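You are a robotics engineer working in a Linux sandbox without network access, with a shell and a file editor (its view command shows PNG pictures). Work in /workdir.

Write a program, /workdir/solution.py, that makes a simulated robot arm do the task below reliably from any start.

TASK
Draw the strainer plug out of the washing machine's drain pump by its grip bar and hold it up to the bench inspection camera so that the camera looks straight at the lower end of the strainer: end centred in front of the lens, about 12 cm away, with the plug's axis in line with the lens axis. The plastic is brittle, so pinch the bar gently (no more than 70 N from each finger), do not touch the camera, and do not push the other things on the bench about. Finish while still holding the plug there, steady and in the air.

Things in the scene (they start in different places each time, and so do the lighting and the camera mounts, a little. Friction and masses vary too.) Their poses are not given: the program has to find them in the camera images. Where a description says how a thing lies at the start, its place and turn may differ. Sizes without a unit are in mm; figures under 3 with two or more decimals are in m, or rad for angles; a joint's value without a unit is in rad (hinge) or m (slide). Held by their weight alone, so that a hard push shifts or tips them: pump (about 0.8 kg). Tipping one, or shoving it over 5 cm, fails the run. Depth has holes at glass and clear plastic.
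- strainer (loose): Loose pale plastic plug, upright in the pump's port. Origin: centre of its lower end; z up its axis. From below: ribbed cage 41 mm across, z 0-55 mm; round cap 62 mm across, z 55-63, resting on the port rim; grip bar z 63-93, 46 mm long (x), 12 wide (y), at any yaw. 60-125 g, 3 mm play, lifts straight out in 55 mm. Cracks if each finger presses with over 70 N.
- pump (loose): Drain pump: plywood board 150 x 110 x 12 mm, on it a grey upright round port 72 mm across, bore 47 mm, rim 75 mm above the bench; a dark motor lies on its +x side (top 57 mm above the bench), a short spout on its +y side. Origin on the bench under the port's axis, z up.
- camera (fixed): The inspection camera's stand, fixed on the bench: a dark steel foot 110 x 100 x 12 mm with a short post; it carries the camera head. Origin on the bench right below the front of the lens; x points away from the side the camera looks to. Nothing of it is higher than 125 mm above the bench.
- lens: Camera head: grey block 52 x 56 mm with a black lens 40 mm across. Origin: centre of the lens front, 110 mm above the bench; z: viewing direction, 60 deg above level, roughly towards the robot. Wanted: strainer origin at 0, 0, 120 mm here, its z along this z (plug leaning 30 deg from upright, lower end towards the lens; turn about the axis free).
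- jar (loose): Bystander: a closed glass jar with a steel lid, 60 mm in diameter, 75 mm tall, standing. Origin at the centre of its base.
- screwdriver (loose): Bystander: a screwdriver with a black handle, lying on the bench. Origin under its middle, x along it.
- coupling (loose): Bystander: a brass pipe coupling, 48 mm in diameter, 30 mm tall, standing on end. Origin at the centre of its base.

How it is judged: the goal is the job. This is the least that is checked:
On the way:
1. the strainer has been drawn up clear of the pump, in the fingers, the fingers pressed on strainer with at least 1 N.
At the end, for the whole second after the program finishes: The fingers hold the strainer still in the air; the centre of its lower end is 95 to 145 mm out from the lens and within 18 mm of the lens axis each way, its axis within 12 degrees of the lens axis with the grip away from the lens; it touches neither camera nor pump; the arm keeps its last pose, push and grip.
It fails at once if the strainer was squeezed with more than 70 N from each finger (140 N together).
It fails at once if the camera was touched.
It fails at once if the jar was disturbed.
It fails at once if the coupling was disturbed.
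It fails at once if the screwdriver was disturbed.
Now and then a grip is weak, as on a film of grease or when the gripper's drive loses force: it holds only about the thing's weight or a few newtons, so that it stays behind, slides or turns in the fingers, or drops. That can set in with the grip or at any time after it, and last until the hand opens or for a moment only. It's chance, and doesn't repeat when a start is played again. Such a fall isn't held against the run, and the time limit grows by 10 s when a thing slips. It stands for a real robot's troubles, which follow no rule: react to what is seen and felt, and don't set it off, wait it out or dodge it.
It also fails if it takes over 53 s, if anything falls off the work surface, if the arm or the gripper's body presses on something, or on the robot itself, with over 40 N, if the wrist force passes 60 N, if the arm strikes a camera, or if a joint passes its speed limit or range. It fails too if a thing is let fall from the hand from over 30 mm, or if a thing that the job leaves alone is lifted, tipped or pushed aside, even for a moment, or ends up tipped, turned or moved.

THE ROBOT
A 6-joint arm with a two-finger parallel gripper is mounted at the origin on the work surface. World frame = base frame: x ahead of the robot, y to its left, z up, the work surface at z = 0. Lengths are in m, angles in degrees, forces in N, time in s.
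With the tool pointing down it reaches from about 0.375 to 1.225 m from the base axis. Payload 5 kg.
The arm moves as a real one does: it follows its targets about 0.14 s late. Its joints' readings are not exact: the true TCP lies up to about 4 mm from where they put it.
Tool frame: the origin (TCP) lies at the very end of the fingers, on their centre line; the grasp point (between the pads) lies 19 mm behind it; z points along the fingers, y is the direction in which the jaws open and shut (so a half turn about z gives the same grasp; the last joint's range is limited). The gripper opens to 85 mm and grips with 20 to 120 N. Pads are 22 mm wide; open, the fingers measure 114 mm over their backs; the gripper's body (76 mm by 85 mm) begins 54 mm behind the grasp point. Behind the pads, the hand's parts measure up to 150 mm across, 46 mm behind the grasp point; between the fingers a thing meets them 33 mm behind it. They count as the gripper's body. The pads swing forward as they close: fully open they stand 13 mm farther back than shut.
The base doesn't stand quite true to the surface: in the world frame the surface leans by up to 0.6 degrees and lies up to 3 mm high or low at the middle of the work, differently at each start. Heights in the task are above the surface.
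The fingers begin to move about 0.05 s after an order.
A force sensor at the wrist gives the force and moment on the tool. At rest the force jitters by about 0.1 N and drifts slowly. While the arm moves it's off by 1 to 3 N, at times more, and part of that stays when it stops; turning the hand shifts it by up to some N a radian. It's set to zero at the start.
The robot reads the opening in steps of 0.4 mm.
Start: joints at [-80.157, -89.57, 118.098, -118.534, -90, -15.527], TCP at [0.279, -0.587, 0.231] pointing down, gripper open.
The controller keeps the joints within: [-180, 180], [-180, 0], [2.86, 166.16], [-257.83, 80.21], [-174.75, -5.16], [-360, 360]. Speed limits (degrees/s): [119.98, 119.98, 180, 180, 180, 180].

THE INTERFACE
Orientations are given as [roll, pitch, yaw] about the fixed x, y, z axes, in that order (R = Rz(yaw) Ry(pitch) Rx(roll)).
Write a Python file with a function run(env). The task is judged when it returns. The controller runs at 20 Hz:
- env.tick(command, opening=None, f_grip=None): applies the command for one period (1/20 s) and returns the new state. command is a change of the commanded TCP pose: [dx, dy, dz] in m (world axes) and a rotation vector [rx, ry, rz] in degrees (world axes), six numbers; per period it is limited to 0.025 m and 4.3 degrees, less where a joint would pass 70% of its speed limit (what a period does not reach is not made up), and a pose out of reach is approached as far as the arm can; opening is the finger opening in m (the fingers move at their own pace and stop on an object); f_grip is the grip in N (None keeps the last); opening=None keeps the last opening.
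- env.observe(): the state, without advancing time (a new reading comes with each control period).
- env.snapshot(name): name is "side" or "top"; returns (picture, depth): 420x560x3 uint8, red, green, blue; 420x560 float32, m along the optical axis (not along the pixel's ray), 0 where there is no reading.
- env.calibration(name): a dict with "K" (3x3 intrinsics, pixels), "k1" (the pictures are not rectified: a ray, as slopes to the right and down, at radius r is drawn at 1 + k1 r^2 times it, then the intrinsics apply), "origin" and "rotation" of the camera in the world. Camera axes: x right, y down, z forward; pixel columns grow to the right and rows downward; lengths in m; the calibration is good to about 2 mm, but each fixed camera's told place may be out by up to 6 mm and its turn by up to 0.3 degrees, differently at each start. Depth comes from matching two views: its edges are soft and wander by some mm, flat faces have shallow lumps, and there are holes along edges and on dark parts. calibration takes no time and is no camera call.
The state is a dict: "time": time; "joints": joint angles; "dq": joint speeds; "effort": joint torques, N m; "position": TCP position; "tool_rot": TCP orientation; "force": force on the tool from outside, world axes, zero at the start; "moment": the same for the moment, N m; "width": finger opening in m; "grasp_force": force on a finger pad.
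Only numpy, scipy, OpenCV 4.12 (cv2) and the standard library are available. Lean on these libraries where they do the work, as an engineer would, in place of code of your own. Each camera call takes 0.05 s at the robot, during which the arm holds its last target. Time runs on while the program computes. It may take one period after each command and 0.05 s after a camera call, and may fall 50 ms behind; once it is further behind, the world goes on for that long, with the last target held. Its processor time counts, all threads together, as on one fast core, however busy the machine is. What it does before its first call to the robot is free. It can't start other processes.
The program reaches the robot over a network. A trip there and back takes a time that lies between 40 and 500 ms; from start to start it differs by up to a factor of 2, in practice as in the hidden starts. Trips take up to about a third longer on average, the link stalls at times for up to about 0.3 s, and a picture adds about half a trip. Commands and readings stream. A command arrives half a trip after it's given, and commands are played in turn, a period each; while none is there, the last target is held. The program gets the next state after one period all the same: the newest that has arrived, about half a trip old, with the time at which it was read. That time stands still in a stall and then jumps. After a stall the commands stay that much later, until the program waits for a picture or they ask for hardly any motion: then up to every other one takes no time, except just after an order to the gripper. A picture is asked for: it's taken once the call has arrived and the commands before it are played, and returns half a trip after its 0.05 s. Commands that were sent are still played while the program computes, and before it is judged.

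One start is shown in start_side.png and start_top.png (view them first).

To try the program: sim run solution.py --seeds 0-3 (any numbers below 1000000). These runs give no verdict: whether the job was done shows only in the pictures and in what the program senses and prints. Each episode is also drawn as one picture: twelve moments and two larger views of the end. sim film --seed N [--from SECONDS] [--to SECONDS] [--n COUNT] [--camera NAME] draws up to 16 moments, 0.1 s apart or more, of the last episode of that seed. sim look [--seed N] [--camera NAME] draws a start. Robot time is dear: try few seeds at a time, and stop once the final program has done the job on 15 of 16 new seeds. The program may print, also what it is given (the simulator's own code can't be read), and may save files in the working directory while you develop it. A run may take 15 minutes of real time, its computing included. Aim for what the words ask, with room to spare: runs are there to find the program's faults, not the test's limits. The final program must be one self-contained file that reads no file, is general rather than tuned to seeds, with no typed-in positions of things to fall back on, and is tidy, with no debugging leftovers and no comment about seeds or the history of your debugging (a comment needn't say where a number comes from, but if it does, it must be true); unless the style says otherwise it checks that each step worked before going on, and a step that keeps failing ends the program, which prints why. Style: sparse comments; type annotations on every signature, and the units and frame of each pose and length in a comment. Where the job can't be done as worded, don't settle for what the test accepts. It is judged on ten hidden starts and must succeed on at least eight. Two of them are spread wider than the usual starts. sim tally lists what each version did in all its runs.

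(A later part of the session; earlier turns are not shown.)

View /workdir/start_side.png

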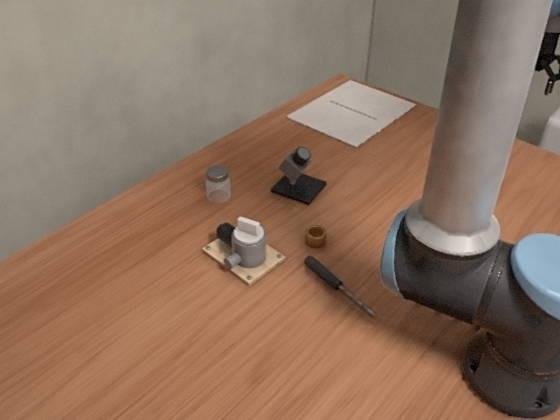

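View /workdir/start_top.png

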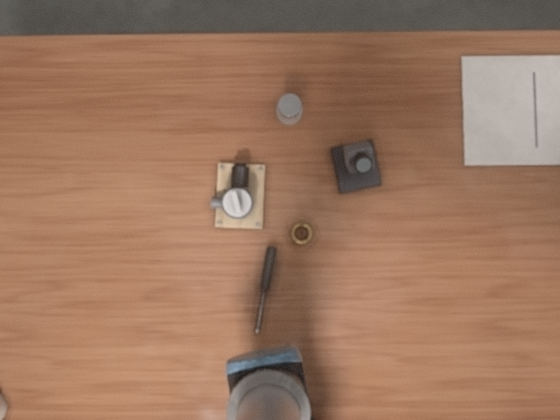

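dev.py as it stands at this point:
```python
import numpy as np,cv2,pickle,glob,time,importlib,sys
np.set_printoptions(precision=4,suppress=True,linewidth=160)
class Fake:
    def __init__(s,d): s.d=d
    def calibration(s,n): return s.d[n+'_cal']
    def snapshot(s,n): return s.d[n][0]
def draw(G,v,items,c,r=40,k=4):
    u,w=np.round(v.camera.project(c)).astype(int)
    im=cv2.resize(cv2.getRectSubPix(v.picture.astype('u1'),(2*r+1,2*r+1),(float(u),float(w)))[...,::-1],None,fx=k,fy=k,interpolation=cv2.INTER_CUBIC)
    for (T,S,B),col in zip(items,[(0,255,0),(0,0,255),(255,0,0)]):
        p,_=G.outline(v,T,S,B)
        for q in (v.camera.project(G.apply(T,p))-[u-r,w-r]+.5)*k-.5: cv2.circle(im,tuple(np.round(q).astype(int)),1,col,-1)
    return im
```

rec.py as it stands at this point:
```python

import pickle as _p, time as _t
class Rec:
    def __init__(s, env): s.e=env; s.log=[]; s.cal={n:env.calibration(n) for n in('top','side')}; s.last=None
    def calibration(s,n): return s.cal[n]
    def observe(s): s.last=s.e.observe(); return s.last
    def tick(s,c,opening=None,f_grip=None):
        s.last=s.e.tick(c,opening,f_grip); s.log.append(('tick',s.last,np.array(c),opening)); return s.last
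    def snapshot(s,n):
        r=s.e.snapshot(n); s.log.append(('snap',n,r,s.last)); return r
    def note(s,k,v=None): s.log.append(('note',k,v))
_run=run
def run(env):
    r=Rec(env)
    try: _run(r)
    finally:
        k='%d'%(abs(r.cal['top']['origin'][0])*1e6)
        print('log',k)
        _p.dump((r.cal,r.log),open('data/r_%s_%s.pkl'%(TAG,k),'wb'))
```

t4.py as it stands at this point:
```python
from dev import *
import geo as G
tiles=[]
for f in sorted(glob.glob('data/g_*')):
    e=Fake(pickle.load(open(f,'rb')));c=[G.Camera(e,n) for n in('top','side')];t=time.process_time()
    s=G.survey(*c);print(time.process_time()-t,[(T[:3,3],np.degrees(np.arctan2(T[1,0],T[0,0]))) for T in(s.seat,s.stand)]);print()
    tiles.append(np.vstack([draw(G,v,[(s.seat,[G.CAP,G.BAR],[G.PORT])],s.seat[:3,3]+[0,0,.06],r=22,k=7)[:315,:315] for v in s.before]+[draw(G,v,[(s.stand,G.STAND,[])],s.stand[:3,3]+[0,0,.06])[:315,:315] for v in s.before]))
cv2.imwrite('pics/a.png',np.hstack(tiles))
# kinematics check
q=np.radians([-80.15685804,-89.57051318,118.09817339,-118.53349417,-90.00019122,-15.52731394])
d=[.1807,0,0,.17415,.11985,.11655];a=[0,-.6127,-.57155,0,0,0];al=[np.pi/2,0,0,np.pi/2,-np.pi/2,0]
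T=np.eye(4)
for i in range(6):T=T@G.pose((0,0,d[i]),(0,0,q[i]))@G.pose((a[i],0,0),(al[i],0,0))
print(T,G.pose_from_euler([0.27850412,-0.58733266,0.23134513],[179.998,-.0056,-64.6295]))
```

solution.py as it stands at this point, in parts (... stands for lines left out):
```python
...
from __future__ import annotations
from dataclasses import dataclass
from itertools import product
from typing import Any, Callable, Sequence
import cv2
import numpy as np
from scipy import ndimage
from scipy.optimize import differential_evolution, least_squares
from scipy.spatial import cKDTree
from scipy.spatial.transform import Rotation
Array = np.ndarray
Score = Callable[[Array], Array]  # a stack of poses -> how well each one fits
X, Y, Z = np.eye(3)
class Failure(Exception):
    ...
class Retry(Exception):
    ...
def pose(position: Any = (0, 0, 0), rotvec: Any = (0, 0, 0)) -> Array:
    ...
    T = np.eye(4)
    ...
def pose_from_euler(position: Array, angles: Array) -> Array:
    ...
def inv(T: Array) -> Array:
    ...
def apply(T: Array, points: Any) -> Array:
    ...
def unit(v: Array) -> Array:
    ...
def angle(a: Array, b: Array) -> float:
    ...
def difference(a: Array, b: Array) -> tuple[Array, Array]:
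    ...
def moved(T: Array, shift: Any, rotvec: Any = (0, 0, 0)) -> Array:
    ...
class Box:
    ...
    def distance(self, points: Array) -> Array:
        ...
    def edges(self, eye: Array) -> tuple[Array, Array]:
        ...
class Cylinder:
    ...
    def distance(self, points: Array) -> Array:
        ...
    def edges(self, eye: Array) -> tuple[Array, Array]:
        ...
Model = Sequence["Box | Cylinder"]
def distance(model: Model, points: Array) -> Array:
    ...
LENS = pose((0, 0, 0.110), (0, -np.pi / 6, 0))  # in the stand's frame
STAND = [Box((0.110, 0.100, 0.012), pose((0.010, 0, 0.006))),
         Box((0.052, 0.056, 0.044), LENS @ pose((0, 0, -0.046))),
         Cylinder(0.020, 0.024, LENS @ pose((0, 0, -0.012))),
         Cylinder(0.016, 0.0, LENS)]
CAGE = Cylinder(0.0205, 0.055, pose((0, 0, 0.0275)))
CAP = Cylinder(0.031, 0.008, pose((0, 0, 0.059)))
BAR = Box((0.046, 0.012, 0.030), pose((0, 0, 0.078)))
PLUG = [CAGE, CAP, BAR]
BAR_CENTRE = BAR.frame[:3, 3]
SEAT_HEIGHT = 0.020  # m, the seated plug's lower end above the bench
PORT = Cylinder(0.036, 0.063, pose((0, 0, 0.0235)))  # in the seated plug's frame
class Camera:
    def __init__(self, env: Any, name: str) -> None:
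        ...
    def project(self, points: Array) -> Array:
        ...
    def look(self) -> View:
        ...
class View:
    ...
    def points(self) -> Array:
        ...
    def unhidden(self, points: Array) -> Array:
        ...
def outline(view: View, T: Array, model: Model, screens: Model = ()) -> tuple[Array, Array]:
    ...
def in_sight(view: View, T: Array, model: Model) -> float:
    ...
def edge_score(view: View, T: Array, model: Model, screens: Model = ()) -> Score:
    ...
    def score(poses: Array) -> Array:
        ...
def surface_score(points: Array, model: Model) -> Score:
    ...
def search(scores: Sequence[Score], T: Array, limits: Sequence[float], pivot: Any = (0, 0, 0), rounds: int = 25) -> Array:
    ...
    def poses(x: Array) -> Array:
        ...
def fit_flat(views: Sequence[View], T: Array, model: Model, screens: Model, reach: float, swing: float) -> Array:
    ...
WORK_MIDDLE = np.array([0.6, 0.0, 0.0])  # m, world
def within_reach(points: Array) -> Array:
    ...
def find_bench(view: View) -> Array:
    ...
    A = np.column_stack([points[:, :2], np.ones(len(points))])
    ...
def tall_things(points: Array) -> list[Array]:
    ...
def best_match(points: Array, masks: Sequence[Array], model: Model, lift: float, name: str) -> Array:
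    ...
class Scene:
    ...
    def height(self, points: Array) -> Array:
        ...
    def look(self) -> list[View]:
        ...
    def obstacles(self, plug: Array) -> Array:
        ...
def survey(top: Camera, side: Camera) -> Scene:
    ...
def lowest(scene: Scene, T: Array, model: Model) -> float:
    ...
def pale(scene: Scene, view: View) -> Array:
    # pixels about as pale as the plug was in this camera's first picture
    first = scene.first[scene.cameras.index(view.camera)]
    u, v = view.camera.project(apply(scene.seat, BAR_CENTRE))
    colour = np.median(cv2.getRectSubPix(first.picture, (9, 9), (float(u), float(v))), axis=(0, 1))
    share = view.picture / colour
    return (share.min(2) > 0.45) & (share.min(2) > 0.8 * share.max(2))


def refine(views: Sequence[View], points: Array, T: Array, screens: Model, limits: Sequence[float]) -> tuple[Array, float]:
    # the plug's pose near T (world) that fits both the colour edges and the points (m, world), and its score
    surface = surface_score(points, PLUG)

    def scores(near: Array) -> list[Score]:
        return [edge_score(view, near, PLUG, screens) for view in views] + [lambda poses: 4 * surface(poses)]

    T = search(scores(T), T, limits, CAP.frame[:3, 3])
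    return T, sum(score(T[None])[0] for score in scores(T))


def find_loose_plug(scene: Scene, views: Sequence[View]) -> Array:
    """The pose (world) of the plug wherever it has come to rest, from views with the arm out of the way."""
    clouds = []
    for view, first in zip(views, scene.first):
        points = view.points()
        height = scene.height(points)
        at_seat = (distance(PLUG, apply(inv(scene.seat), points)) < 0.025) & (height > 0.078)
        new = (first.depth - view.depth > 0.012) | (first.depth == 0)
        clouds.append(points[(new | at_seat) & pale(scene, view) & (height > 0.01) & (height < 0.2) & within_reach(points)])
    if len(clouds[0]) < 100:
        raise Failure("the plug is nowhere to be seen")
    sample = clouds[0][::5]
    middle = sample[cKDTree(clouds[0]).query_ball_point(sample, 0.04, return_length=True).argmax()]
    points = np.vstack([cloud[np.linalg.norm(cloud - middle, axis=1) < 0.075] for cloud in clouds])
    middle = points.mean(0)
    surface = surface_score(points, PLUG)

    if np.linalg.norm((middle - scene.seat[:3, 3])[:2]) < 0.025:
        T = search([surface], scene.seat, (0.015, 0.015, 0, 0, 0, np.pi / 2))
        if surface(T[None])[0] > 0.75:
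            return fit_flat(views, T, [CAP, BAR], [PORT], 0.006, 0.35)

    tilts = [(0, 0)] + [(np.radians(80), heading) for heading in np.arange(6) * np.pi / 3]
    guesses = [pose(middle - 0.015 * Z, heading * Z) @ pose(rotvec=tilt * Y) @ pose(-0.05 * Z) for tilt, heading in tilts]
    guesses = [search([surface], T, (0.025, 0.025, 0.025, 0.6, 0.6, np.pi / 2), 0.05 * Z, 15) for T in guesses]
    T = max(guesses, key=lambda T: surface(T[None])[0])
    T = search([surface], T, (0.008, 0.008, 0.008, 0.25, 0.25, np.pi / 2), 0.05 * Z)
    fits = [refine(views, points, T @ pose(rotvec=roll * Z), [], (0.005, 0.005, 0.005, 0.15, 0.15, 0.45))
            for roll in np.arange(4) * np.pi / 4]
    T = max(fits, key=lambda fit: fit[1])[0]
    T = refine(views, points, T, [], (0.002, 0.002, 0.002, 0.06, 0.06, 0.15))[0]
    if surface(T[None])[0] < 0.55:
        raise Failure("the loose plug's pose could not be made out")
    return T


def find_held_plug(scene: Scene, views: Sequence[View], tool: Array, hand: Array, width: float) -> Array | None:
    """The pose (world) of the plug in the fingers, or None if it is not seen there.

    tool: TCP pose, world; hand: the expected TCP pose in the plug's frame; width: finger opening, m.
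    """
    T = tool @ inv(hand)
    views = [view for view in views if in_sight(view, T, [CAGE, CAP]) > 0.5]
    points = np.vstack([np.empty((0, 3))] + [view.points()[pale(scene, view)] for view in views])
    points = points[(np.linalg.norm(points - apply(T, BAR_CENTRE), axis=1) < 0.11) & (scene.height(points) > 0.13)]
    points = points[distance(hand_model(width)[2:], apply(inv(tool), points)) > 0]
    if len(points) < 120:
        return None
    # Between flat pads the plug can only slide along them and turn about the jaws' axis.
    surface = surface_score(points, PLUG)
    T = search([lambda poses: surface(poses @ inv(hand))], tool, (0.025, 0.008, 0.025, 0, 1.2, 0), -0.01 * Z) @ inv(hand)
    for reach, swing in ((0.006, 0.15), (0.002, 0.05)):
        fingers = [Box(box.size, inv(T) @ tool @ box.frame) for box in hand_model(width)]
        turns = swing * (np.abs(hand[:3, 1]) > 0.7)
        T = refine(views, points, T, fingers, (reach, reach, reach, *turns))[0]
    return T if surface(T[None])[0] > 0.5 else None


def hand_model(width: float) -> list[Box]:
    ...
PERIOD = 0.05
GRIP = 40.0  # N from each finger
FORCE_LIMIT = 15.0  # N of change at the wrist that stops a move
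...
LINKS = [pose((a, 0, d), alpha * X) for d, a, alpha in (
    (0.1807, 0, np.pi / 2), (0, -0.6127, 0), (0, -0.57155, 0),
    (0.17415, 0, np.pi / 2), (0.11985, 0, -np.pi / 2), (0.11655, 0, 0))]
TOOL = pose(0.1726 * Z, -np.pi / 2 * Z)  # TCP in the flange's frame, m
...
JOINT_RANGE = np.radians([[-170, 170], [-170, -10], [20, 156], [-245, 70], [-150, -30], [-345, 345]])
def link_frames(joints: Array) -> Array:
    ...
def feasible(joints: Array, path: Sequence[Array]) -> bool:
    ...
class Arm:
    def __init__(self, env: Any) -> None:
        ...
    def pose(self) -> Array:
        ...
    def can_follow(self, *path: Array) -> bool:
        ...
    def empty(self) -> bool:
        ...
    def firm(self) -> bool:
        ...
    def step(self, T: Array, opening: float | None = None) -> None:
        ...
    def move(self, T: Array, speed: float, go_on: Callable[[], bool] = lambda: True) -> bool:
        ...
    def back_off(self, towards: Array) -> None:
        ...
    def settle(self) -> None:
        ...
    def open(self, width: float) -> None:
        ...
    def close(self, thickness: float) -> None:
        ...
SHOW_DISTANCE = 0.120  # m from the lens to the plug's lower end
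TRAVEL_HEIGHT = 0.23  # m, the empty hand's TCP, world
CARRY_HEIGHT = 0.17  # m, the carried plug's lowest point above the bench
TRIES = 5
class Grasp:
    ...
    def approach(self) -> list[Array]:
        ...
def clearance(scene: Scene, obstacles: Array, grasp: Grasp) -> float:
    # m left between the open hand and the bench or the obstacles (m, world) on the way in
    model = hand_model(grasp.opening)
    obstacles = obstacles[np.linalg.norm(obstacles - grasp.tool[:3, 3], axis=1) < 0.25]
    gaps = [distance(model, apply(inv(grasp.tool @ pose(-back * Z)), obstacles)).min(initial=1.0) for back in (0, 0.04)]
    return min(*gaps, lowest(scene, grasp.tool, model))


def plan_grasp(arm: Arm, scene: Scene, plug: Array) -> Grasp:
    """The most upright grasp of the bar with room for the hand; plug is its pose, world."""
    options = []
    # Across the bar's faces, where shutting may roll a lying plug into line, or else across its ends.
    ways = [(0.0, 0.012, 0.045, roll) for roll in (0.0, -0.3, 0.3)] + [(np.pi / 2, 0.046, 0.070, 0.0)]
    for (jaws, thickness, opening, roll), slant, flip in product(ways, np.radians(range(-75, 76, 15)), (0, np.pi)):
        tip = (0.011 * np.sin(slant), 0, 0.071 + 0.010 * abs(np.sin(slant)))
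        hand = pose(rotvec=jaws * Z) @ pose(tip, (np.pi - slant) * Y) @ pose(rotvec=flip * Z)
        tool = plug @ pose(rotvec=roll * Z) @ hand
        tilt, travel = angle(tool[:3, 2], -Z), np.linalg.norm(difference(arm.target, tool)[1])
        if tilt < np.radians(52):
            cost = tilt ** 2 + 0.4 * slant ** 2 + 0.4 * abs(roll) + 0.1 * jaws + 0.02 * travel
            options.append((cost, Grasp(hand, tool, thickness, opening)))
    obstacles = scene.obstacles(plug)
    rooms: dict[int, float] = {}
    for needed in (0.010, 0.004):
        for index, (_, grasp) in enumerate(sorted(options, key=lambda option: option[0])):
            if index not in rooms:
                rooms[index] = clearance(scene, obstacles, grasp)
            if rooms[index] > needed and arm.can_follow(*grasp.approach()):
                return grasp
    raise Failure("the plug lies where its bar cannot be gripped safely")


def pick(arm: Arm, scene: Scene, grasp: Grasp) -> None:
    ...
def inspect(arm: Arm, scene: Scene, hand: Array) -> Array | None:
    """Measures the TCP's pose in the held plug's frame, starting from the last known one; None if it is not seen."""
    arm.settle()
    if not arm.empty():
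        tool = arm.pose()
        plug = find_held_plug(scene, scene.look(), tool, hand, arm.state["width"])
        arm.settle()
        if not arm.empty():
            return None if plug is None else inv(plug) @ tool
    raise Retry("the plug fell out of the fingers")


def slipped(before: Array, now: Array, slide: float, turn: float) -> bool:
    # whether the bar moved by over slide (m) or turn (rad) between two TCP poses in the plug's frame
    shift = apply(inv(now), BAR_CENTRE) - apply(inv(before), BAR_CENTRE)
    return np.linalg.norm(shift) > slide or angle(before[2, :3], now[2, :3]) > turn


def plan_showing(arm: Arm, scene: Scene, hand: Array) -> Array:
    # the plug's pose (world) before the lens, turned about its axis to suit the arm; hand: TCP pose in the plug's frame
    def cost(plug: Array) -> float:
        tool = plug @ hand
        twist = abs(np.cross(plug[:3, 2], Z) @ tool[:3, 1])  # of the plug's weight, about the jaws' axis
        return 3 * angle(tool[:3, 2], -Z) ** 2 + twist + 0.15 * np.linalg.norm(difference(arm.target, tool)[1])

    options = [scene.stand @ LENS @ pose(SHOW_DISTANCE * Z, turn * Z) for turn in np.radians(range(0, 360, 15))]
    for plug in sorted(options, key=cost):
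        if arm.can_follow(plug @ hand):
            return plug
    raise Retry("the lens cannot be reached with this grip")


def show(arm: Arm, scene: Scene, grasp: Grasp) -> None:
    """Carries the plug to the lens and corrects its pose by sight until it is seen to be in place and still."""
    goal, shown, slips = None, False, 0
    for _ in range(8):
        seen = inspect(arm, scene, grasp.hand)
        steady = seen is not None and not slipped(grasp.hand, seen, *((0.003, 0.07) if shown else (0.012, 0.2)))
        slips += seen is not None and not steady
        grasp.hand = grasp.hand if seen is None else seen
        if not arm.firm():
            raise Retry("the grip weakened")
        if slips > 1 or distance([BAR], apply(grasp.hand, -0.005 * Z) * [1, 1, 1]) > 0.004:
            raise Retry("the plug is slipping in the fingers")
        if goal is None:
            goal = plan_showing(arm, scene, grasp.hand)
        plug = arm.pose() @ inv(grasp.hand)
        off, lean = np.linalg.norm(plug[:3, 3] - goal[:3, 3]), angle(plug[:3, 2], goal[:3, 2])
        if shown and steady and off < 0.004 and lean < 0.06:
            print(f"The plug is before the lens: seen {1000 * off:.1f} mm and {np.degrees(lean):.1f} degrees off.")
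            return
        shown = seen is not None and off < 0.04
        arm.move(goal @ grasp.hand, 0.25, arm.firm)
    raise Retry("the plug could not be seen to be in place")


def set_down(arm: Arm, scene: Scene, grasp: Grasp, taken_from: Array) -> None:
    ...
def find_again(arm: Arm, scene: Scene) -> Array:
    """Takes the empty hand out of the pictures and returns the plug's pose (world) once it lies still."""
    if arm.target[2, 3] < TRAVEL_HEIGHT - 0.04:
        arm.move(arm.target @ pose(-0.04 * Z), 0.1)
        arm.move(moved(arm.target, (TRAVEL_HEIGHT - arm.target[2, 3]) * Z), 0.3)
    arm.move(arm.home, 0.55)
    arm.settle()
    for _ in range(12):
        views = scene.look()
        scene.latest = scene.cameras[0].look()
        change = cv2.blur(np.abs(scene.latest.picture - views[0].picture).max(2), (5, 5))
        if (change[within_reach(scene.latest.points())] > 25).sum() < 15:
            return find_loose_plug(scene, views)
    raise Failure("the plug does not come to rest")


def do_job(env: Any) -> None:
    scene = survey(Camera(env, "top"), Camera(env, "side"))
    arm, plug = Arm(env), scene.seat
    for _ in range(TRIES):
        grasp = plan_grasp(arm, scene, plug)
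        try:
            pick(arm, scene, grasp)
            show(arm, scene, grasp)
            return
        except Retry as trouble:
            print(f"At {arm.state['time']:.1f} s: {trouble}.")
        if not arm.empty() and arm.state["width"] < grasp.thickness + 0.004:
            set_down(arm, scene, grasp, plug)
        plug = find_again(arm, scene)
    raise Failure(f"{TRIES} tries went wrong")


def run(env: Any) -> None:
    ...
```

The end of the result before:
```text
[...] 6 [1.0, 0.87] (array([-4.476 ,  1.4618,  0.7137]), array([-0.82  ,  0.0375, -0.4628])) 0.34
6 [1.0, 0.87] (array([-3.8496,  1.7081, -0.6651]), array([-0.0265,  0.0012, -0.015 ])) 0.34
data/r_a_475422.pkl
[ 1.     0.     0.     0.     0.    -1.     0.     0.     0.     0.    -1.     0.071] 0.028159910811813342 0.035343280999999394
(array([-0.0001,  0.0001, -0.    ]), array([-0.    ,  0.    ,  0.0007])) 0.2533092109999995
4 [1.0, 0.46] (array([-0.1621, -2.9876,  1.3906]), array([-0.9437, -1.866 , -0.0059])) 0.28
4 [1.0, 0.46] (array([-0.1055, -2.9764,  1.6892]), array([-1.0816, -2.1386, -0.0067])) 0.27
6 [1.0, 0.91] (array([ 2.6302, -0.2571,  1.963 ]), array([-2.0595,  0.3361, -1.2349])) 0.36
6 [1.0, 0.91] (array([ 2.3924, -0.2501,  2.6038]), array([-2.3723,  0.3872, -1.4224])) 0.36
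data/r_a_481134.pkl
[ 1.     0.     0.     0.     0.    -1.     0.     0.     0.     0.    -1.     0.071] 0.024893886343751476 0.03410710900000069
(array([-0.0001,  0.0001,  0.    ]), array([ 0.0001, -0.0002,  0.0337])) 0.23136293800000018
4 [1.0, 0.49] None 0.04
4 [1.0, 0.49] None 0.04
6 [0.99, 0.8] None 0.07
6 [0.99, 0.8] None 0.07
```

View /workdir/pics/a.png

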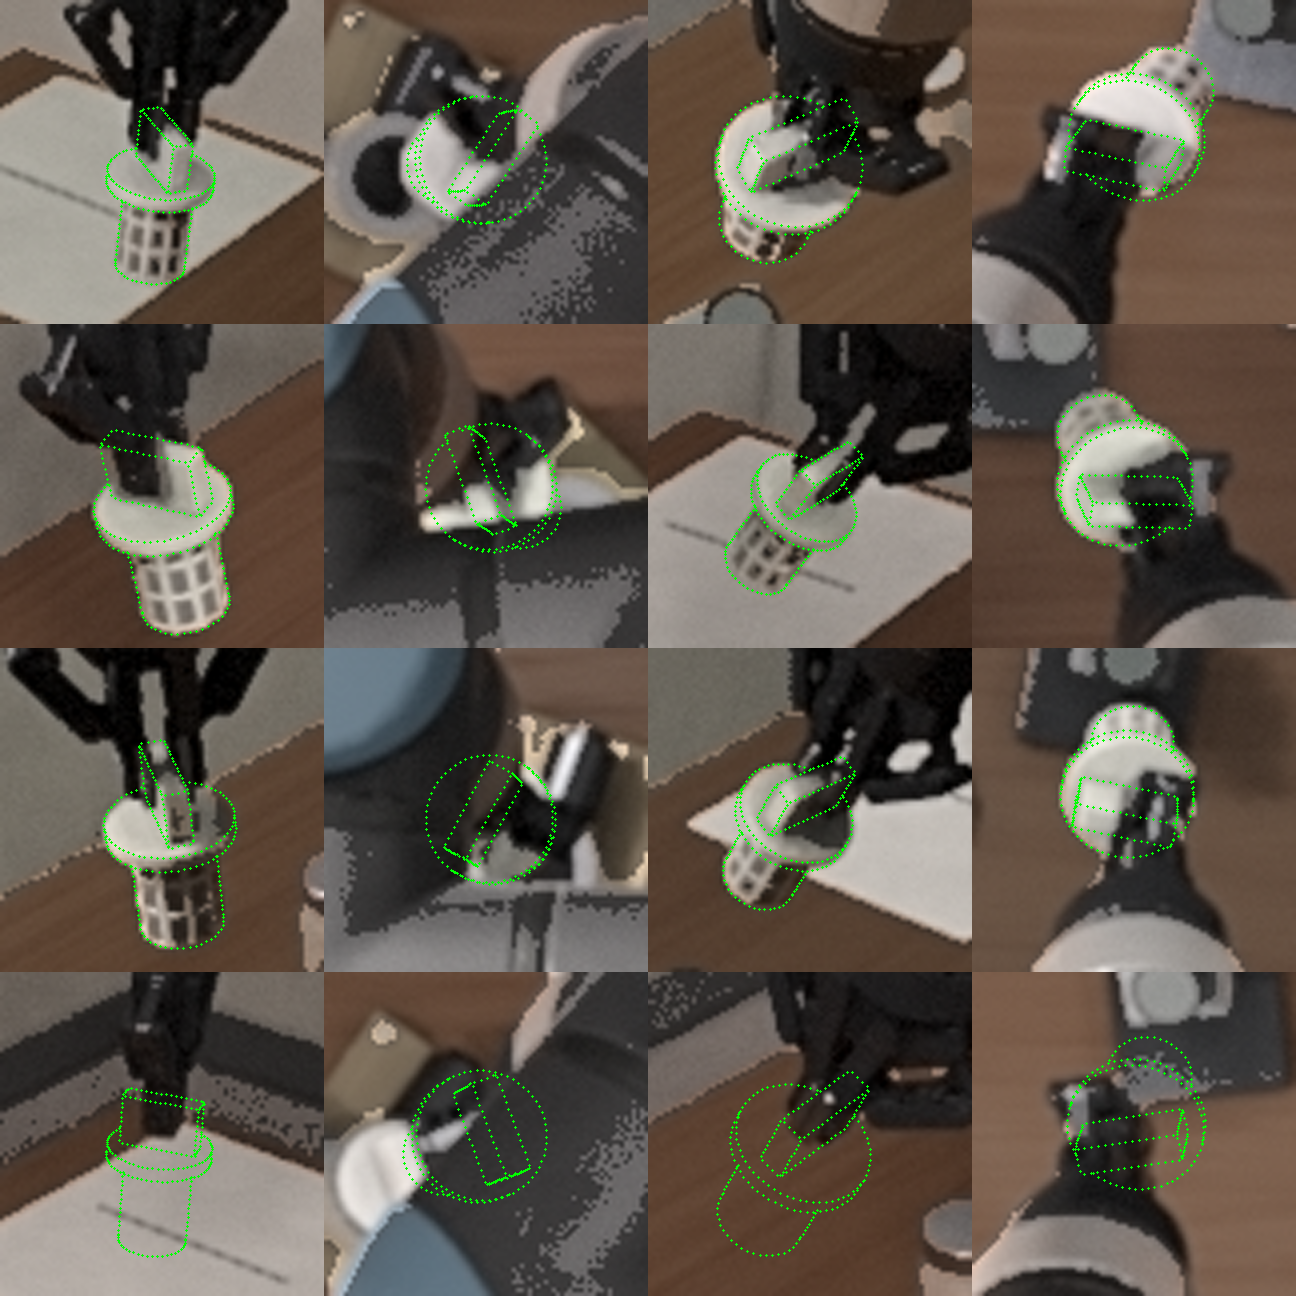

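```bash
cd /workdir; python3 - <<'E'
s=open('solution.py').read()
a=s.index("    # pixels about as pale");b=s.index("def refine(")
s=s[:a]+'''    # pixels of about the plug's colour in the first top picture, lit or shaded
    u, v = scene.cameras[0].project(apply(scene.seat, BAR_CENTRE))
    colour = np.median(cv2.getRectSubPix(scene.first[0].picture, (9, 9), (float(u), float(v))), axis=(0, 1))
    share = view.picture / colour
    return (share.min(2) > 0.38) & (share.min(2) > 0.75 * share.max(2))


'''+s[b:]
s=s.replace("if slips > 1 or distance([BAR], apply(grasp.hand, -0.005 * Z) * [1, 1, 1]) > 0.004:","if slips > 1 or shallow(grasp.hand):")
s=s.replace('''def plan_showing(''','''def shallow(hand: Array) -> bool:
    # whether the bar has all but left the pads; hand: TCP pose in the plug's frame
    pads, jaws = apply(hand, -0.012 * Z), hand[:3, 1]
    return BAR.distance(pads - (pads @ jaws) * jaws) > 0.004


def plan_showing(''')
open('solution.py','w').write(s)
E
cat > rec.py <<'E'

import pickle as _p
np.set_printoptions(precision=3,suppress=True,linewidth=160)
class Rec:
    def __init__(s, env): s.e=env; s.log=[]; s.cal={n:env.calibration(n) for n in('top','side')}; s.last=None; s.fault=None; s.weak=False
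    def calibration(s,n): return s.cal[n]
    def observe(s): s.last=s.e.observe(); return s.last
    def tick(s,c,opening=None,f_grip=None):
        s.last=s.e.tick(c,opening,f_grip)
        if s.weak:
            if s.last['width']>0.02: s.weak=False
            s.last=dict(s.last,grasp_force=min(2.0,s.last['grasp_force']))
        s.log.append(('tick',s.last,np.array(c),opening)); return s.last
    def snapshot(s,n):
        r=s.e.snapshot(n); s.log.append(('snap',n,r,s.last)); return r
_R=[None]
def _wrap(name,show=None):
    f=globals()[name]
    def g(*a):
        r=_R[0];t=r.last['time'] if r.last else 0
        i=sum(l[0]=='snap' for l in r.log)
        out=f(*a)
        if name in('find_held_plug','find_loose_plug'): r.log.append(('fit',name,[(v.camera.name,v.camera.mount,v.picture.astype('u1'),v.depth) for v in a[1]],out,a[2:]))
        if show: print('  %.1f'%t,name,show(out,*a))
        return out
    globals()[name]=g
def _d(a,b):
    s,t=difference(a,b); return (s*1e3).round(1),np.degrees(t).round(1)
_wrap('survey',lambda o,*a:(o.seat[:3,3],o.stand[:3,3],round(float(np.degrees(np.arctan2(o.stand[1,0],o.stand[0,0]))))))
_wrap('find_held_plug',lambda o,sc,v,tool,hand,w:None if o is None else _d(inv(hand),inv(tool)@o))
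_wrap('find_loose_plug',lambda o,sc,v:(o[:3,3],'axis',o[:3,2],'bar',o[:3,0],'low',round(lowest(sc,o,PLUG),4)))
_wrap('plan_grasp',lambda o,arm,sc,p:(o.thickness,'tool',o.tool[:3,2],'slant',round(np.degrees(angle(o.hand[:3,2],-Z))),'room',round(clearance(sc,sc.obstacles(p),o),3)))
_run=run
def run(env):
    r=_R[0]=Rec(env)
    try: _run(r)
    finally:
        k='%d'%(abs(r.cal['top']['origin'][0])*1e6)
        print('log',k,r.last and (r.last['time'],r.last['width'],round(r.last['grasp_force'],1)),'max pad',round(max([0]+[l[1]['grasp_force'] for l in r.log if l[0]=='tick']),1))
        _p.dump((r.cal,r.log),open('data/r_%s_%s.pkl'%(TAG,k),'wb'))
E
cat > fits.py <<'E'
from dev import *
import solution as G
tiles=[]
for f in sum([sorted(glob.glob('data/r_%s*'%a)) for a in sys.argv[2:]],[]):
    cal,log=pickle.load(open(f,'rb'));e=Fake({n+'_cal':cal[n] for n in cal})
    F=[l for l in log if l[0]=='fit']
    for l in {'all':F,'last':F[-1:],'loose':[l for l in F if 'loose' in l[1]]}[sys.argv[1]]:
        T=l[3] if l[3] is not None else l[4][0]@G.inv(l[4][1]);col=[]
        for n,m,p,d in l[2]:
            c=G.Camera(e,n);c.mount=m;col.append(draw(G,G.View(c,p.astype('f4'),d),[(T,G.PLUG,[])],G.apply(T,[0,0,.05]),r=39,k=3))
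        t=np.vstack(col);cv2.putText(t,f[7:-4],(2,14),0,.5,(0,255,255));tiles.append(t)
while len(tiles)%8:tiles.append(tiles[0]*0)
cv2.imwrite('pics/a.png',np.vstack([np.hstack(tiles[i:i+8]) for i in range(0,len(tiles),8)]))
E
(cat solution.py rec.py; echo "TAG='b'") > try.py; sim run try.py --seeds 4-9; python3 fits.py all b_
```

View /workdir/pics/a.png

```text
seed 4: ran (16.89 s, 1.64 s of it while the program computed)
  peaks (forces smoothed over 0.04 s; joint_speed as a share of its limit): {'wrist_N': 2.27, 'joint_speed': 0.4}
  printed:
      0.0 survey (array([ 0.606, -0.199,  0.018]), array([ 0.641,  0.127, -0.002]), -10)
      1.1 plan_grasp (0.012, 'tool', array([-0.008, -0.001, -1.   ]), 'slant', 0, 'room', np.float64(0.028))
      9.6 find_held_plug (array([0.8, 2.9, 0.6]), array([ 0. , -2.8,  0. ]))
      13.0 find_held_plug (array([ 0.2, -1.9, -1.3]), array([0. , 0.8, 0. ]))
      14.6 find_held_plug (array([ 0. ,  0.4, -1. ]), array([ 0. ,  1.2, -0. ]))
    The plug is before the lens: seen 1.1 mm and 1.2 degrees off.
    log 472441 (15.475, 0.011194, 40.2) max pad 40.6
seed 5: stopped at 19.82 s: the force at the wrist passed 60 N (19.82 s, 1.68 s of it while the program computed)
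  peaks (forces smoothed over 0.04 s; joint_speed as a share of its limit): {'wrist_N': 60.56, 'joint_speed': 0.45}
  printed:
      0.0 survey (array([0.656, 0.079, 0.019]), array([ 0.706, -0.107, -0.002]), -13)
      1.2 plan_grasp (0.012, 'tool', array([ 0.   ,  0.009, -1.   ]), 'slant', 0, 'room', np.float64(0.028))
      10.6 find_held_plug (array([-3.2,  2.1, -1.6]), array([-0. , -1.6, -0. ]))
      13.6 find_held_plug (array([ -0.2,   2.8, -10.3]), array([-0. ,  5.9,  0. ]))
      15.4 find_held_plug (array([ 8.6, -2. ,  3. ]), array([0. , 5.9, 0. ]))
    At 16.3 s: the plug is slipping in the fingers.
    log 474525 (19.7583, 0.011194, 49.7) max pad 49.7
seed 6: ran (18.47 s, 1.62 s of it while the program computed)
  peaks (forces smoothed over 0.04 s; joint_speed as a share of its limit): {'wrist_N': 2.68, 'joint_speed': 0.39}
  printed:
      0.0 survey (array([ 0.599, -0.244,  0.021]), array([0.669, 0.227, 0.   ]), -5)
      1.2 plan_grasp (0.012, 'tool', array([-0.005, -0.001, -1.   ]), 'slant', 0, 'room', np.float64(0.028))
      9.6 find_held_plug (array([-0.1,  2.7, -3.1]), array([ 0. ,  1.9, -0. ]))
      14.1 find_held_plug (array([ 0.1, -3.6,  2.8]), array([ 0. , -1.1,  0. ]))
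      16.0 find_held_plug (array([-0.8,  0.1, -0. ]), array([ 0. , -0.9, -0. ]))
    The plug is before the lens: seen 0.8 mm and 0.9 degrees off.
    log 510037 (17.0083, 0.011194, 40.9) max pad 41.3
seed 7: ran (21.22 s, 1.78 s of it while the program computed)
  peaks (forces smoothed over 0.04 s; joint_speed as a share of its limit): {'wrist_N': 3.16, 'joint_speed': 0.5}
  printed:
      0.0 survey (array([0.632, 0.242, 0.021]), array([ 0.536, -0.243, -0.003]), 9)
      1.3 plan_grasp (0.012, 'tool', array([ 0.007,  0.007, -1.   ]), 'slant', 0, 'room', np.float64(0.029))
      11.3 find_held_plug (array([ 1. , -2.1, -1.9]), array([-0. ,  1.1, -0. ]))
      16.5 find_held_plug (array([-0.8,  1.6,  0.7]), array([-0. , -1.5, -0. ]))
      18.4 find_held_plug (array([-0.2,  0.1,  1. ]), array([ 0. , -0.4,  0. ]))
    The plug is before the lens: seen 1.2 mm and 0.4 degrees off.
    log 455841 (19.6917, 0.011194, 40.5) max pad 41.1
seed 8: ran (14.94 s, 0.6 s of it while the program computed)
  peaks (forces smoothed over 0.04 s; joint_speed as a share of its limit): {'wrist_N': 5.13, 'joint_speed': 0.39}
  printed:
      0.0 survey (array([ 0.555, -0.248,  0.023]), array([0.57 , 0.157, 0.001]), -3)
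      1.3 plan_grasp (0.012, 'tool', array([-0.004, -0.004, -1.   ]), 'slant', 0, 'room', np.float64(0.029))
    At 8.3 s: the grip weakened, so the plug was put back.
    Stopped: the arm did not reach its target.
    log 498182 (13.4167, 0.045162, 0.0) max pad 40.6
seed 9: ran (18.79 s, 1.52 s of it while the program computed)
  peaks (forces smoothed over 0.04 s; joint_speed as a share of its limit): {'wrist_N': 8.5, 'joint_speed': 0.52}
  printed:
      0.0 survey (array([0.565, 0.213, 0.017]), array([ 0.669, -0.15 , -0.003]), 13)
      1.1 plan_grasp (0.012, 'tool', array([-0.008, -0.002, -1.   ]), 'slant', 0, 'room', np.float64(0.026))
      10.6 find_held_plug (array([ 0.1, -5.4, -0.1]), array([ 0. , -1.5,  0. ]))
      14.4 find_held_plug (array([-3.3,  0.4,  0.1]), array([-0. ,  2.7, -0. ]))
      16.3 find_held_plug (array([-1.3, -0.2,  0.7]), array([-0. , -1.8,  0. ]))
    The plug is before the lens: seen 1.6 mm and 1.8 degrees off.
    log 482216 (17.3083, 0.011194, 39.5) max pad 40.4
seed 4 drawn, picture: /workdir/pics/film_16_4.png
seed 5 drawn, picture: /workdir/pics/film_16_5.png
seed 6 drawn, picture: /workdir/pics/film_16_6.png
seed 7 drawn, picture: /workdir/pics/film_16_7.png
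seed 8 drawn, picture: /workdir/pics/film_16_8.png
seed 9 drawn, picture: /workdir/pics/film_16_9.png
6 run
```

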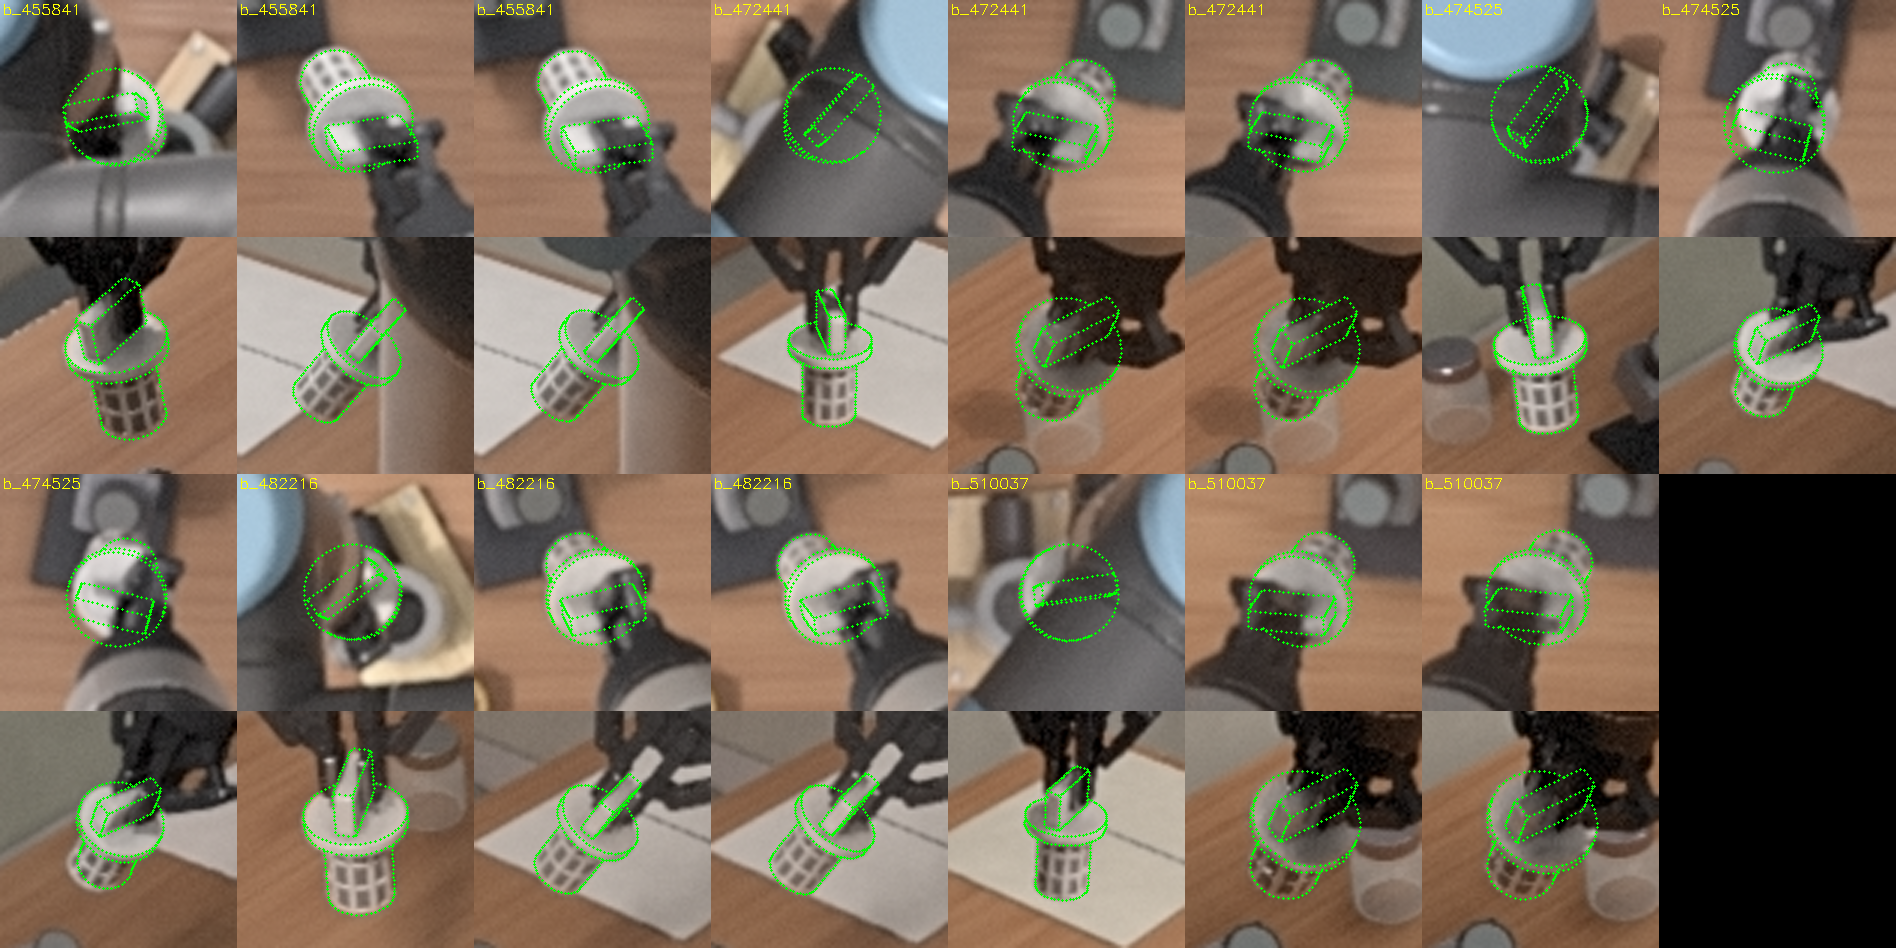

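```bash
cd /workdir; cat > tr.py <<'E'
from dev import *
cal,log=pickle.load(open(glob.glob('data/r_%s*'%sys.argv[1])[0],'rb'));a,b,k=map(float,sys.argv[2:5]);i=0
for l in log:
    if l[0]=='tick' and a<=l[1]['time']<=b:
        s=l[1];i+=1
        if i%k==0:print('%.2f'%s['time'],s['position'],s['tool_rot'].round(1),s['force'].round(1),'%.4f %.1f'%(s['width'],s['grasp_force']),'cmd %.4f'%np.linalg.norm(l[2][:3]),l[3],'dq %.1f'%abs(s['dq']).max())
E
python3 tr.py b_474525 11 20 3; echo; python3 tr.py b_498182 6.5 20 3; sim film --seed 5 --from 11.5 --to 19.8 --n 16
```

```text
11.43 [0.6553 0.0767 0.2403] [-179.6    0.3  -36.1] [ 0.  -0.1 -1.2] 0.0112 40.4 cmd 0.0010 None dq 0.0
11.57 [0.6553 0.0766 0.2403] [-179.6    0.3  -36.2] [ 0.2  0.1 -1.3] 0.0112 40.4 cmd 0.0029 None dq 1.1
11.73 [0.6547 0.0738 0.2409] [-179.1   -0.   -37.3] [-0.   0.1 -1.4] 0.0112 40.4 cmd 0.0046 None dq 8.8
11.88 [0.653  0.0669 0.2421] [-178.1   -0.7  -40. ] [ 0.4 -0.6 -0.6] 0.0112 40.3 cmd 0.0060 None dq 17.2
12.02 [0.6505 0.0561 0.2443] [-176.3   -1.7  -44.3] [ 0.2 -0.1 -0.9] 0.0112 40.3 cmd 0.0070 None dq 24.0
12.18 [0.6464 0.0384 0.2477] [-173.3   -3.1  -51.3] [ 0.5 -0.7 -0.3] 0.0112 40.3 cmd 0.0075 None dq 32.8
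12.32 [0.6421 0.0202 0.2513] [-170.1   -4.1  -58.7] [-0.8  0.5 -0.5] 0.0112 40.3 cmd 0.0075 None dq 38.3
12.44 [0.6382 0.0039 0.2544] [-167.1   -4.7  -65.3] [-0.2 -0.1 -1.1] 0.0112 40.4 cmd 0.0070 None dq 41.3
12.63 [ 0.6317 -0.0235  0.2597] [-162.    -4.8  -76.5] [ 0.1 -0.7 -1.5] 0.0112 40.4 cmd 0.0061 None dq 42.8
12.78 [ 0.627  -0.0427  0.2635] [-158.4   -4.3  -84.3] [ 0.  -0.5 -0.3] 0.0112 40.4 cmd 0.0047 None dq 40.7
12.92 [ 0.6229 -0.0598  0.2668] [-155.4   -3.4  -91.2] [-0.3 -0.4 -1.7] 0.0112 40.4 cmd 0.0030 None dq 35.7
13.07 [ 0.6191 -0.075   0.2698] [-152.7   -2.3  -97.3] [-0.2 -0.4 -1.2] 0.0112 40.4 cmd 0.0011 None dq 26.3
13.22 [ 0.6168 -0.0846  0.2716] [-151.1   -1.5 -101.1] [-0.3  0.  -1.8] 0.0112 40.4 cmd 0.0000 None dq 16.4
13.38 [ 0.6155 -0.0895  0.2726] [-150.3   -1.  -103.1] [-0.3 -0.1 -1.3] 0.0112 40.4 cmd 0.0000 None dq 4.9
13.52 [ 0.6153 -0.0904  0.2728] [-150.1   -0.9 -103.5] [-0.1 -0.1 -1.3] 0.0112 40.4 cmd 0.0000 None dq 0.9
14.54 [ 0.6153 -0.0906  0.2729] [-150.1   -0.9 -103.5] [ 0.1 -0.1 -1.3] 0.0112 40.4 cmd 0.0008 None dq 0.0
14.69 [ 0.6153 -0.0907  0.2729] [-150.1   -0.9 -103.5] [ 0.1  0.1 -1.3] 0.0112 40.4 cmd 0.0031 None dq 2.3
14.84 [ 0.6166 -0.092   0.2714] [-150.1    0.1 -102.9] [-0.1  0.6 -0.7] 0.0112 40.4 cmd 0.0001 None dq 22.4
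15.00 [ 0.62   -0.0965  0.2667] [-150.1    2.9 -101.3] [ 0.5 -0.6 -1.5] 0.0112 40.4 cmd 0.0000 None dq 20.9
15.14 [ 0.6212 -0.0985  0.2652] [-150.     4.  -100.7] [-0.1 -0.4 -1.4] 0.0112 40.4 cmd 0.0000 None dq 4.3
15.26 [ 0.6214 -0.0987  0.265 ] [-150.     4.2 -100.6] [-0.4 -0.1 -1.2] 0.0112 40.4 cmd 0.0000 None dq 0.9
16.30 [ 0.6215 -0.0987  0.265 ] [-150.     4.2 -100.6] [-0.2 -0.1 -1.2] 0.0112 40.4 cmd 0.0000 None dq 0.1
16.44 [ 0.6215 -0.0987  0.265 ] [-150.     4.2 -100.6] [-0.3 -0.  -1.3] 0.0112 40.4 cmd 0.0047 None dq 0.1
16.58 [ 0.6208 -0.0992  0.2646] [-150.3    4.3 -100.6] [ 0.2  0.9 -1.6] 0.0112 40.4 cmd 0.0088 None dq 9.5
16.74 [ 0.6139 -0.1058  0.2606] [-153.3    5.  -100.8] [ 0.3  0.8 -0.7] 0.0112 40.4 cmd 0.0099 None dq 46.8
16.91 [ 0.5974 -0.1225  0.2515] [-160.6    6.6 -101.5] [ 0.4 -0.1 -1.2] 0.0112 40.4 cmd 0.0078 None dq 69.8
17.05 [ 0.5797 -0.1399  0.2423] [-168.3    8.3 -102.5] [ 0.6 -0.4 -0.4] 0.0112 40.4 cmd 0.0031 None dq 65.2
17.21 [ 0.5624 -0.1562  0.2339] [-175.8    9.8 -103.6] [ 0.9 -1.5 -1.9] 0.0112 40.4 cmd 0.0004 None dq 40.5
17.35 [ 0.5544 -0.1634  0.2302] [-179.1   10.5 -104.2] [ 0.3 -1.1 -0.8] 0.0112 40.4 cmd 0.0027 None dq 12.7
17.50 [ 0.5525 -0.165   0.2282] [-180.    10.6 -104.3] [ 0.5 -0.4 -0.6] 0.0112 40.4 cmd 0.0047 None dq 1.6
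17.65 [ 0.5522 -0.1651  0.222 ] [ 179.9   10.7 -104.3] [-0.2 -0.6 -0.8] 0.0112 40.4 cmd 0.0062 None dq 7.1
17.78 [ 0.5522 -0.165   0.2115] [ 179.9   10.7 -104.3] [ 0.6  0.  -1.4] 0.0112 40.4 cmd 0.0072 None dq 11.7
17.96 [ 0.5522 -0.1649  0.1917] [ 179.9   10.7 -104.3] [ 0.2 -0.5 -1.8] 0.0112 40.4 cmd 0.0075 None dq 15.3
18.08 [ 0.5522 -0.1647  0.1754] [ 179.9   10.7 -104.3] [ 1.1 -0.3 -0.6] 0.0112 40.4 cmd 0.0071 None dq 17.6
18.25 [ 0.5522 -0.1645  0.1513] [ 179.9   10.7 -104.3] [ 0.3 -0.2 -1.5] 0.0112 40.4 cmd 0.0060 None dq 18.9
18.41 [ 0.5521 -0.1643  0.1286] [ 179.9   10.7 -104.3] [ 0.4 -0.4 -0.7] 0.0112 40.4 cmd 0.0043 None dq 17.9
18.55 [ 0.5522 -0.1641  0.1109] [ 179.9   10.7 -104.3] [ 1.1 -0.3 -1.8] 0.0112 40.4 cmd 0.0022 None dq 15.1
18.69 [ 0.552  -0.1639  0.0969] [ 179.9   10.7 -104.3] [ 0.7 -0.1 -1.4] 0.0112 40.4 cmd 0.0001 None dq 10.9
18.84 [ 0.552  -0.1638  0.0878] [ 179.9   10.7 -104.3] [ 0.4 -0.2 -1.5] 0.0112 40.4 cmd 0.0005 None dq 5.3
19.01 [ 0.552  -0.1638  0.0845] [ 179.9   10.7 -104.3] [ 0.2 -0.3 -0.9] 0.0112 40.4 cmd 0.0011 None dq 1.4
19.15 [ 0.5521 -0.1638  0.0831] [ 179.9   10.7 -104.3] [ 0.2 -0.3 -0.8] 0.0112 40.4 cmd 0.0014 None dq 1.9
19.30 [ 0.5521 -0.1638  0.0804] [ 179.9   10.7 -104.3] [ 0.6 -0.4 -0.8] 0.0112 40.4 cmd 0.0015 None dq 3.1
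19.45 [ 0.5521 -0.1637  0.0765] [ 179.9   10.7 -104.3] [ 0.5 -0.5 -0.5] 0.0112 40.4 cmd 0.0012 None dq 3.9
19.60 [ 0.5521 -0.1637  0.0721] [ 179.9   10.7 -104.3] [ 0.7 -0.2 -1. ] 0.0112 40.4 cmd 0.0007 None dq 3.9
19.76 [ 0.5534 -0.1646  0.0696] [-179.9   10.6 -104.3] [-9.4  4.5 51.1] 0.0112 49.7 cmd 0.0033 None dq 3.3

6.59 [ 0.5554 -0.2478  0.0938] [179.7  -0.1 -50.6] [2.7 1.2 1.5] 0.0139 1.4 cmd 0.0000 0.004661999999999965 dq 0.1
6.73 [ 0.5555 -0.2478  0.0938] [179.7  -0.1 -50.6] [2.4 2.  3.7] 0.0112 40.6 cmd 0.0000 None dq 0.1
6.91 [ 0.5555 -0.2478  0.0938] [179.7  -0.1 -50.6] [2.9 1.5 2.7] 0.0112 40.4 cmd 0.0002 None dq 0.0
7.03 [ 0.5553 -0.2477  0.0937] [179.7  -0.  -50.6] [2.5 1.5 0.5] 0.0120 6.0 cmd 0.0009 None dq 0.1
7.22 [ 0.5553 -0.2477  0.0937] [179.7  -0.  -50.6] [ 2.   1.2 -0.6] 0.0120 5.6 cmd 0.0007 None dq 0.7
7.37 [ 0.5552 -0.2476  0.0951] [179.7  -0.  -50.6] [ 1.6  1.  -0.7] 0.0120 5.4 cmd 0.0000 None dq 1.9
7.51 [ 0.5552 -0.2476  0.0973] [179.7  -0.  -50.6] [1.6 1.1 0.1] 0.0120 5.0 cmd 0.0000 None dq 1.8
7.67 [ 0.5552 -0.2477  0.0988] [179.7  -0.  -50.6] [ 1.4  1.  -0.2] 0.0120 4.8 cmd 0.0000 None dq 0.6
7.83 [ 0.5552 -0.2476  0.0991] [179.7  -0.  -50.6] [ 1.4  1.2 -0.2] 0.0120 5.5 cmd 0.0000 0.045 dq 0.1
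7.97 [ 0.5552 -0.2476  0.0991] [179.7  -0.  -50.6] [ 1.4  1.  -0.3] 0.0120 5.5 cmd 0.0000 0.045 dq 0.1
8.10 [ 0.5552 -0.2477  0.0991] [179.7  -0.  -50.6] [0.1 0.1 0.3] 0.0228 0.0 cmd 0.0000 0.045 dq 0.1
8.27 [ 0.5552 -0.2477  0.0991] [179.7  -0.  -50.6] [0.2 0.1 0.2] 0.0448 0.0 cmd 0.0000 0.045 dq 0.0
8.43 [ 0.5552 -0.2477  0.0991] [179.7  -0.  -50.6] [0.2 0.2 0.2] 0.0452 0.0 cmd 0.0029 None dq 0.1
8.56 [ 0.5552 -0.2477  0.0991] [179.7  -0.  -50.6] [0.1 0.1 0.1] 0.0452 0.0 cmd 0.0049 None dq 0.2
8.72 [ 0.5551 -0.2476  0.1021] [179.6   0.  -50.6] [ 0.4  0.5 -0.6] 0.0452 0.0 cmd 0.0042 None dq 5.7
8.88 [ 0.5552 -0.2476  0.1123] [179.6   0.  -50.6] [ 0.7  0.6 -0.6] 0.0452 0.0 cmd 0.0013 None dq 11.0
8.99 [ 0.5553 -0.2476  0.1229] [179.7  -0.  -50.6] [ 0.8 -0.   0.1] 0.0452 0.0 cmd 0.0044 None dq 11.4
9.17 [ 0.5555 -0.2477  0.1355] [179.7  -0.  -50.6] [ 0.3 -0.   0.6] 0.0452 0.0 cmd 0.0107 None dq 5.4
9.31 [ 0.5553 -0.2475  0.1407] [179.7  -0.  -50.6] [ 0.3  0.3 -1. ] 0.0452 0.0 cmd 0.0109 None dq 7.9
9.45 [ 0.5552 -0.2474  0.1563] [179.6   0.  -50.6] [-0.3  0.1 -1.9] 0.0452 0.0 cmd 0.0050 None dq 20.6
9.62 [ 0.5555 -0.2477  0.1917] [179.7  -0.  -50.6] [ 0.5 -0.1  0.5] 0.0452 0.0 cmd 0.0015 None dq 25.4
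9.77 [ 0.5557 -0.2478  0.2175] [179.7  -0.1 -50.6] [0.8 0.3 1.9] 0.0452 0.0 cmd 0.0102 None dq 15.5
9.93 [ 0.5535 -0.2503  0.2286] [179.7  -0.1 -50.7] [1.3 1.4 0.5] 0.0452 0.0 cmd 0.0177 None dq 6.6
10.03 [ 0.5456 -0.2598  0.2298] [179.7  -0.  -51.1] [ 1.2  1.3 -0.2] 0.0452 0.0 cmd 0.0230 None dq 15.7
10.22 [ 0.5147 -0.2983  0.2302] [179.7  -0.  -52.7] [1.6 0.9 0.2] 0.0452 0.0 cmd 0.0255 None dq 35.0
10.36 [ 0.4813 -0.3399  0.2304] [179.8  -0.  -54.4] [ 0.8  1.6 -0.2] 0.0452 0.0 cmd 0.0249 None dq 44.1
10.52 [ 0.4369 -0.3948  0.2306] [179.8  -0.  -56.7] [ 0.4  1.2 -0.3] 0.0452 0.0 cmd 0.0212 None dq 39.6
10.67 [ 0.3944 -0.4471  0.2308] [179.9  -0.  -58.8] [0.6 1.9 0.5] 0.0452 0.0 cmd 0.0150 None dq 42.8
10.82 [ 0.3507 -0.5007  0.2311] [179.9  -0.  -61.1] [-0.2 -0.4 -0.1] 0.0452 0.0 cmd 0.0070 None dq 36.0
10.95 [ 0.3177 -0.5407  0.2313] [179.9  -0.  -62.7] [-1.5 -0.3 -0.3] 0.0452 0.0 cmd 0.0000 None dq 26.1
11.02 [ 0.3046 -0.5564  0.2313] [180.   -0.  -63.4] [-0.2 -0.4 -0.4] 0.0452 0.0 cmd 0.0000 None dq 20.7
11.26 [ 0.2813 -0.584   0.2313] [180.   -0.  -64.6] [-0.2 -0.1  0.1] 0.0452 0.0 cmd 0.0000 None dq 2.9
11.41 [ 0.2797 -0.5859  0.2313] [180.   -0.  -64.6] [ 0.2  0.2 -0.1] 0.0452 0.0 cmd 0.0000 None dq 0.3
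11.53 [ 0.2795 -0.5861  0.2313] [180.   -0.  -64.6] [ 0.2  0.3 -0.3] 0.0452 0.0 cmd 0.0000 None dq 0.1
11.72 [ 0.2795 -0.5861  0.2313] [180.   -0.  -64.6] [ 0.2  0.2 -0.3] 0.0452 0.0 cmd 0.0000 None dq 0.0
11.83 [ 0.2795 -0.5862  0.2313] [180.   -0.  -64.6] [ 0.2  0.1 -0.2] 0.0452 0.0 cmd 0.0000 None dq 0.0
11.99 [ 0.2795 -0.5862  0.2313] [180.   -0.  -64.6] [ 0.1  0.2 -0.3] 0.0452 0.0 cmd 0.0000 None dq 0.0
12.16 [ 0.2795 -0.5862  0.2313] [180.   -0.  -64.6] [-0.   0.2 -0.2] 0.0452 0.0 cmd 0.0000 None dq 0.0
12.32 [ 0.2795 -0.5862  0.2313] [180.   -0.  -64.6] [ 0.2  0.3 -0.2] 0.0452 0.0 cmd 0.0000 None dq 0.0
12.43 [ 0.2795 -0.5862  0.2313] [180.   -0.  -64.6] [ 0.1  0.2 -0.2] 0.0452 0.0 cmd 0.0000 None dq 0.0
12.60 [ 0.2795 -0.5862  0.2313] [180.   -0.  -64.6] [ 0.1  0.2 -0.2] 0.0452 0.0 cmd 0.0000 None dq 0.0
12.77 [ 0.2795 -0.5862  0.2313] [180.   -0.  -64.6] [ 0.1  0.2 -0.1] 0.0452 0.0 cmd 0.0000 None dq 0.0
12.87 [ 0.2795 -0.5862  0.2313] [180.   -0.  -64.6] [ 0.3  0.1 -0.2] 0.0452 0.0 cmd 0.0000 None dq 0.0
13.07 [ 0.2795 -0.5862  0.2313] [180.   -0.  -64.6] [ 0.1  0.3 -0.1] 0.0452 0.0 cmd 0.0000 None dq 0.1
13.17 [ 0.2795 -0.5862  0.2313] [180.   -0.  -64.6] [ 0.2  0.2 -0.2] 0.0452 0.0 cmd 0.0000 None dq 0.0
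13.38 [ 0.2795 -0.5862  0.2313] [180.   -0.  -64.6] [ 0.2  0.3 -0.2] 0.0452 0.0 cmd 0.0000 None dq 0.0
picture: /workdir/pics/part_0_5.png
```

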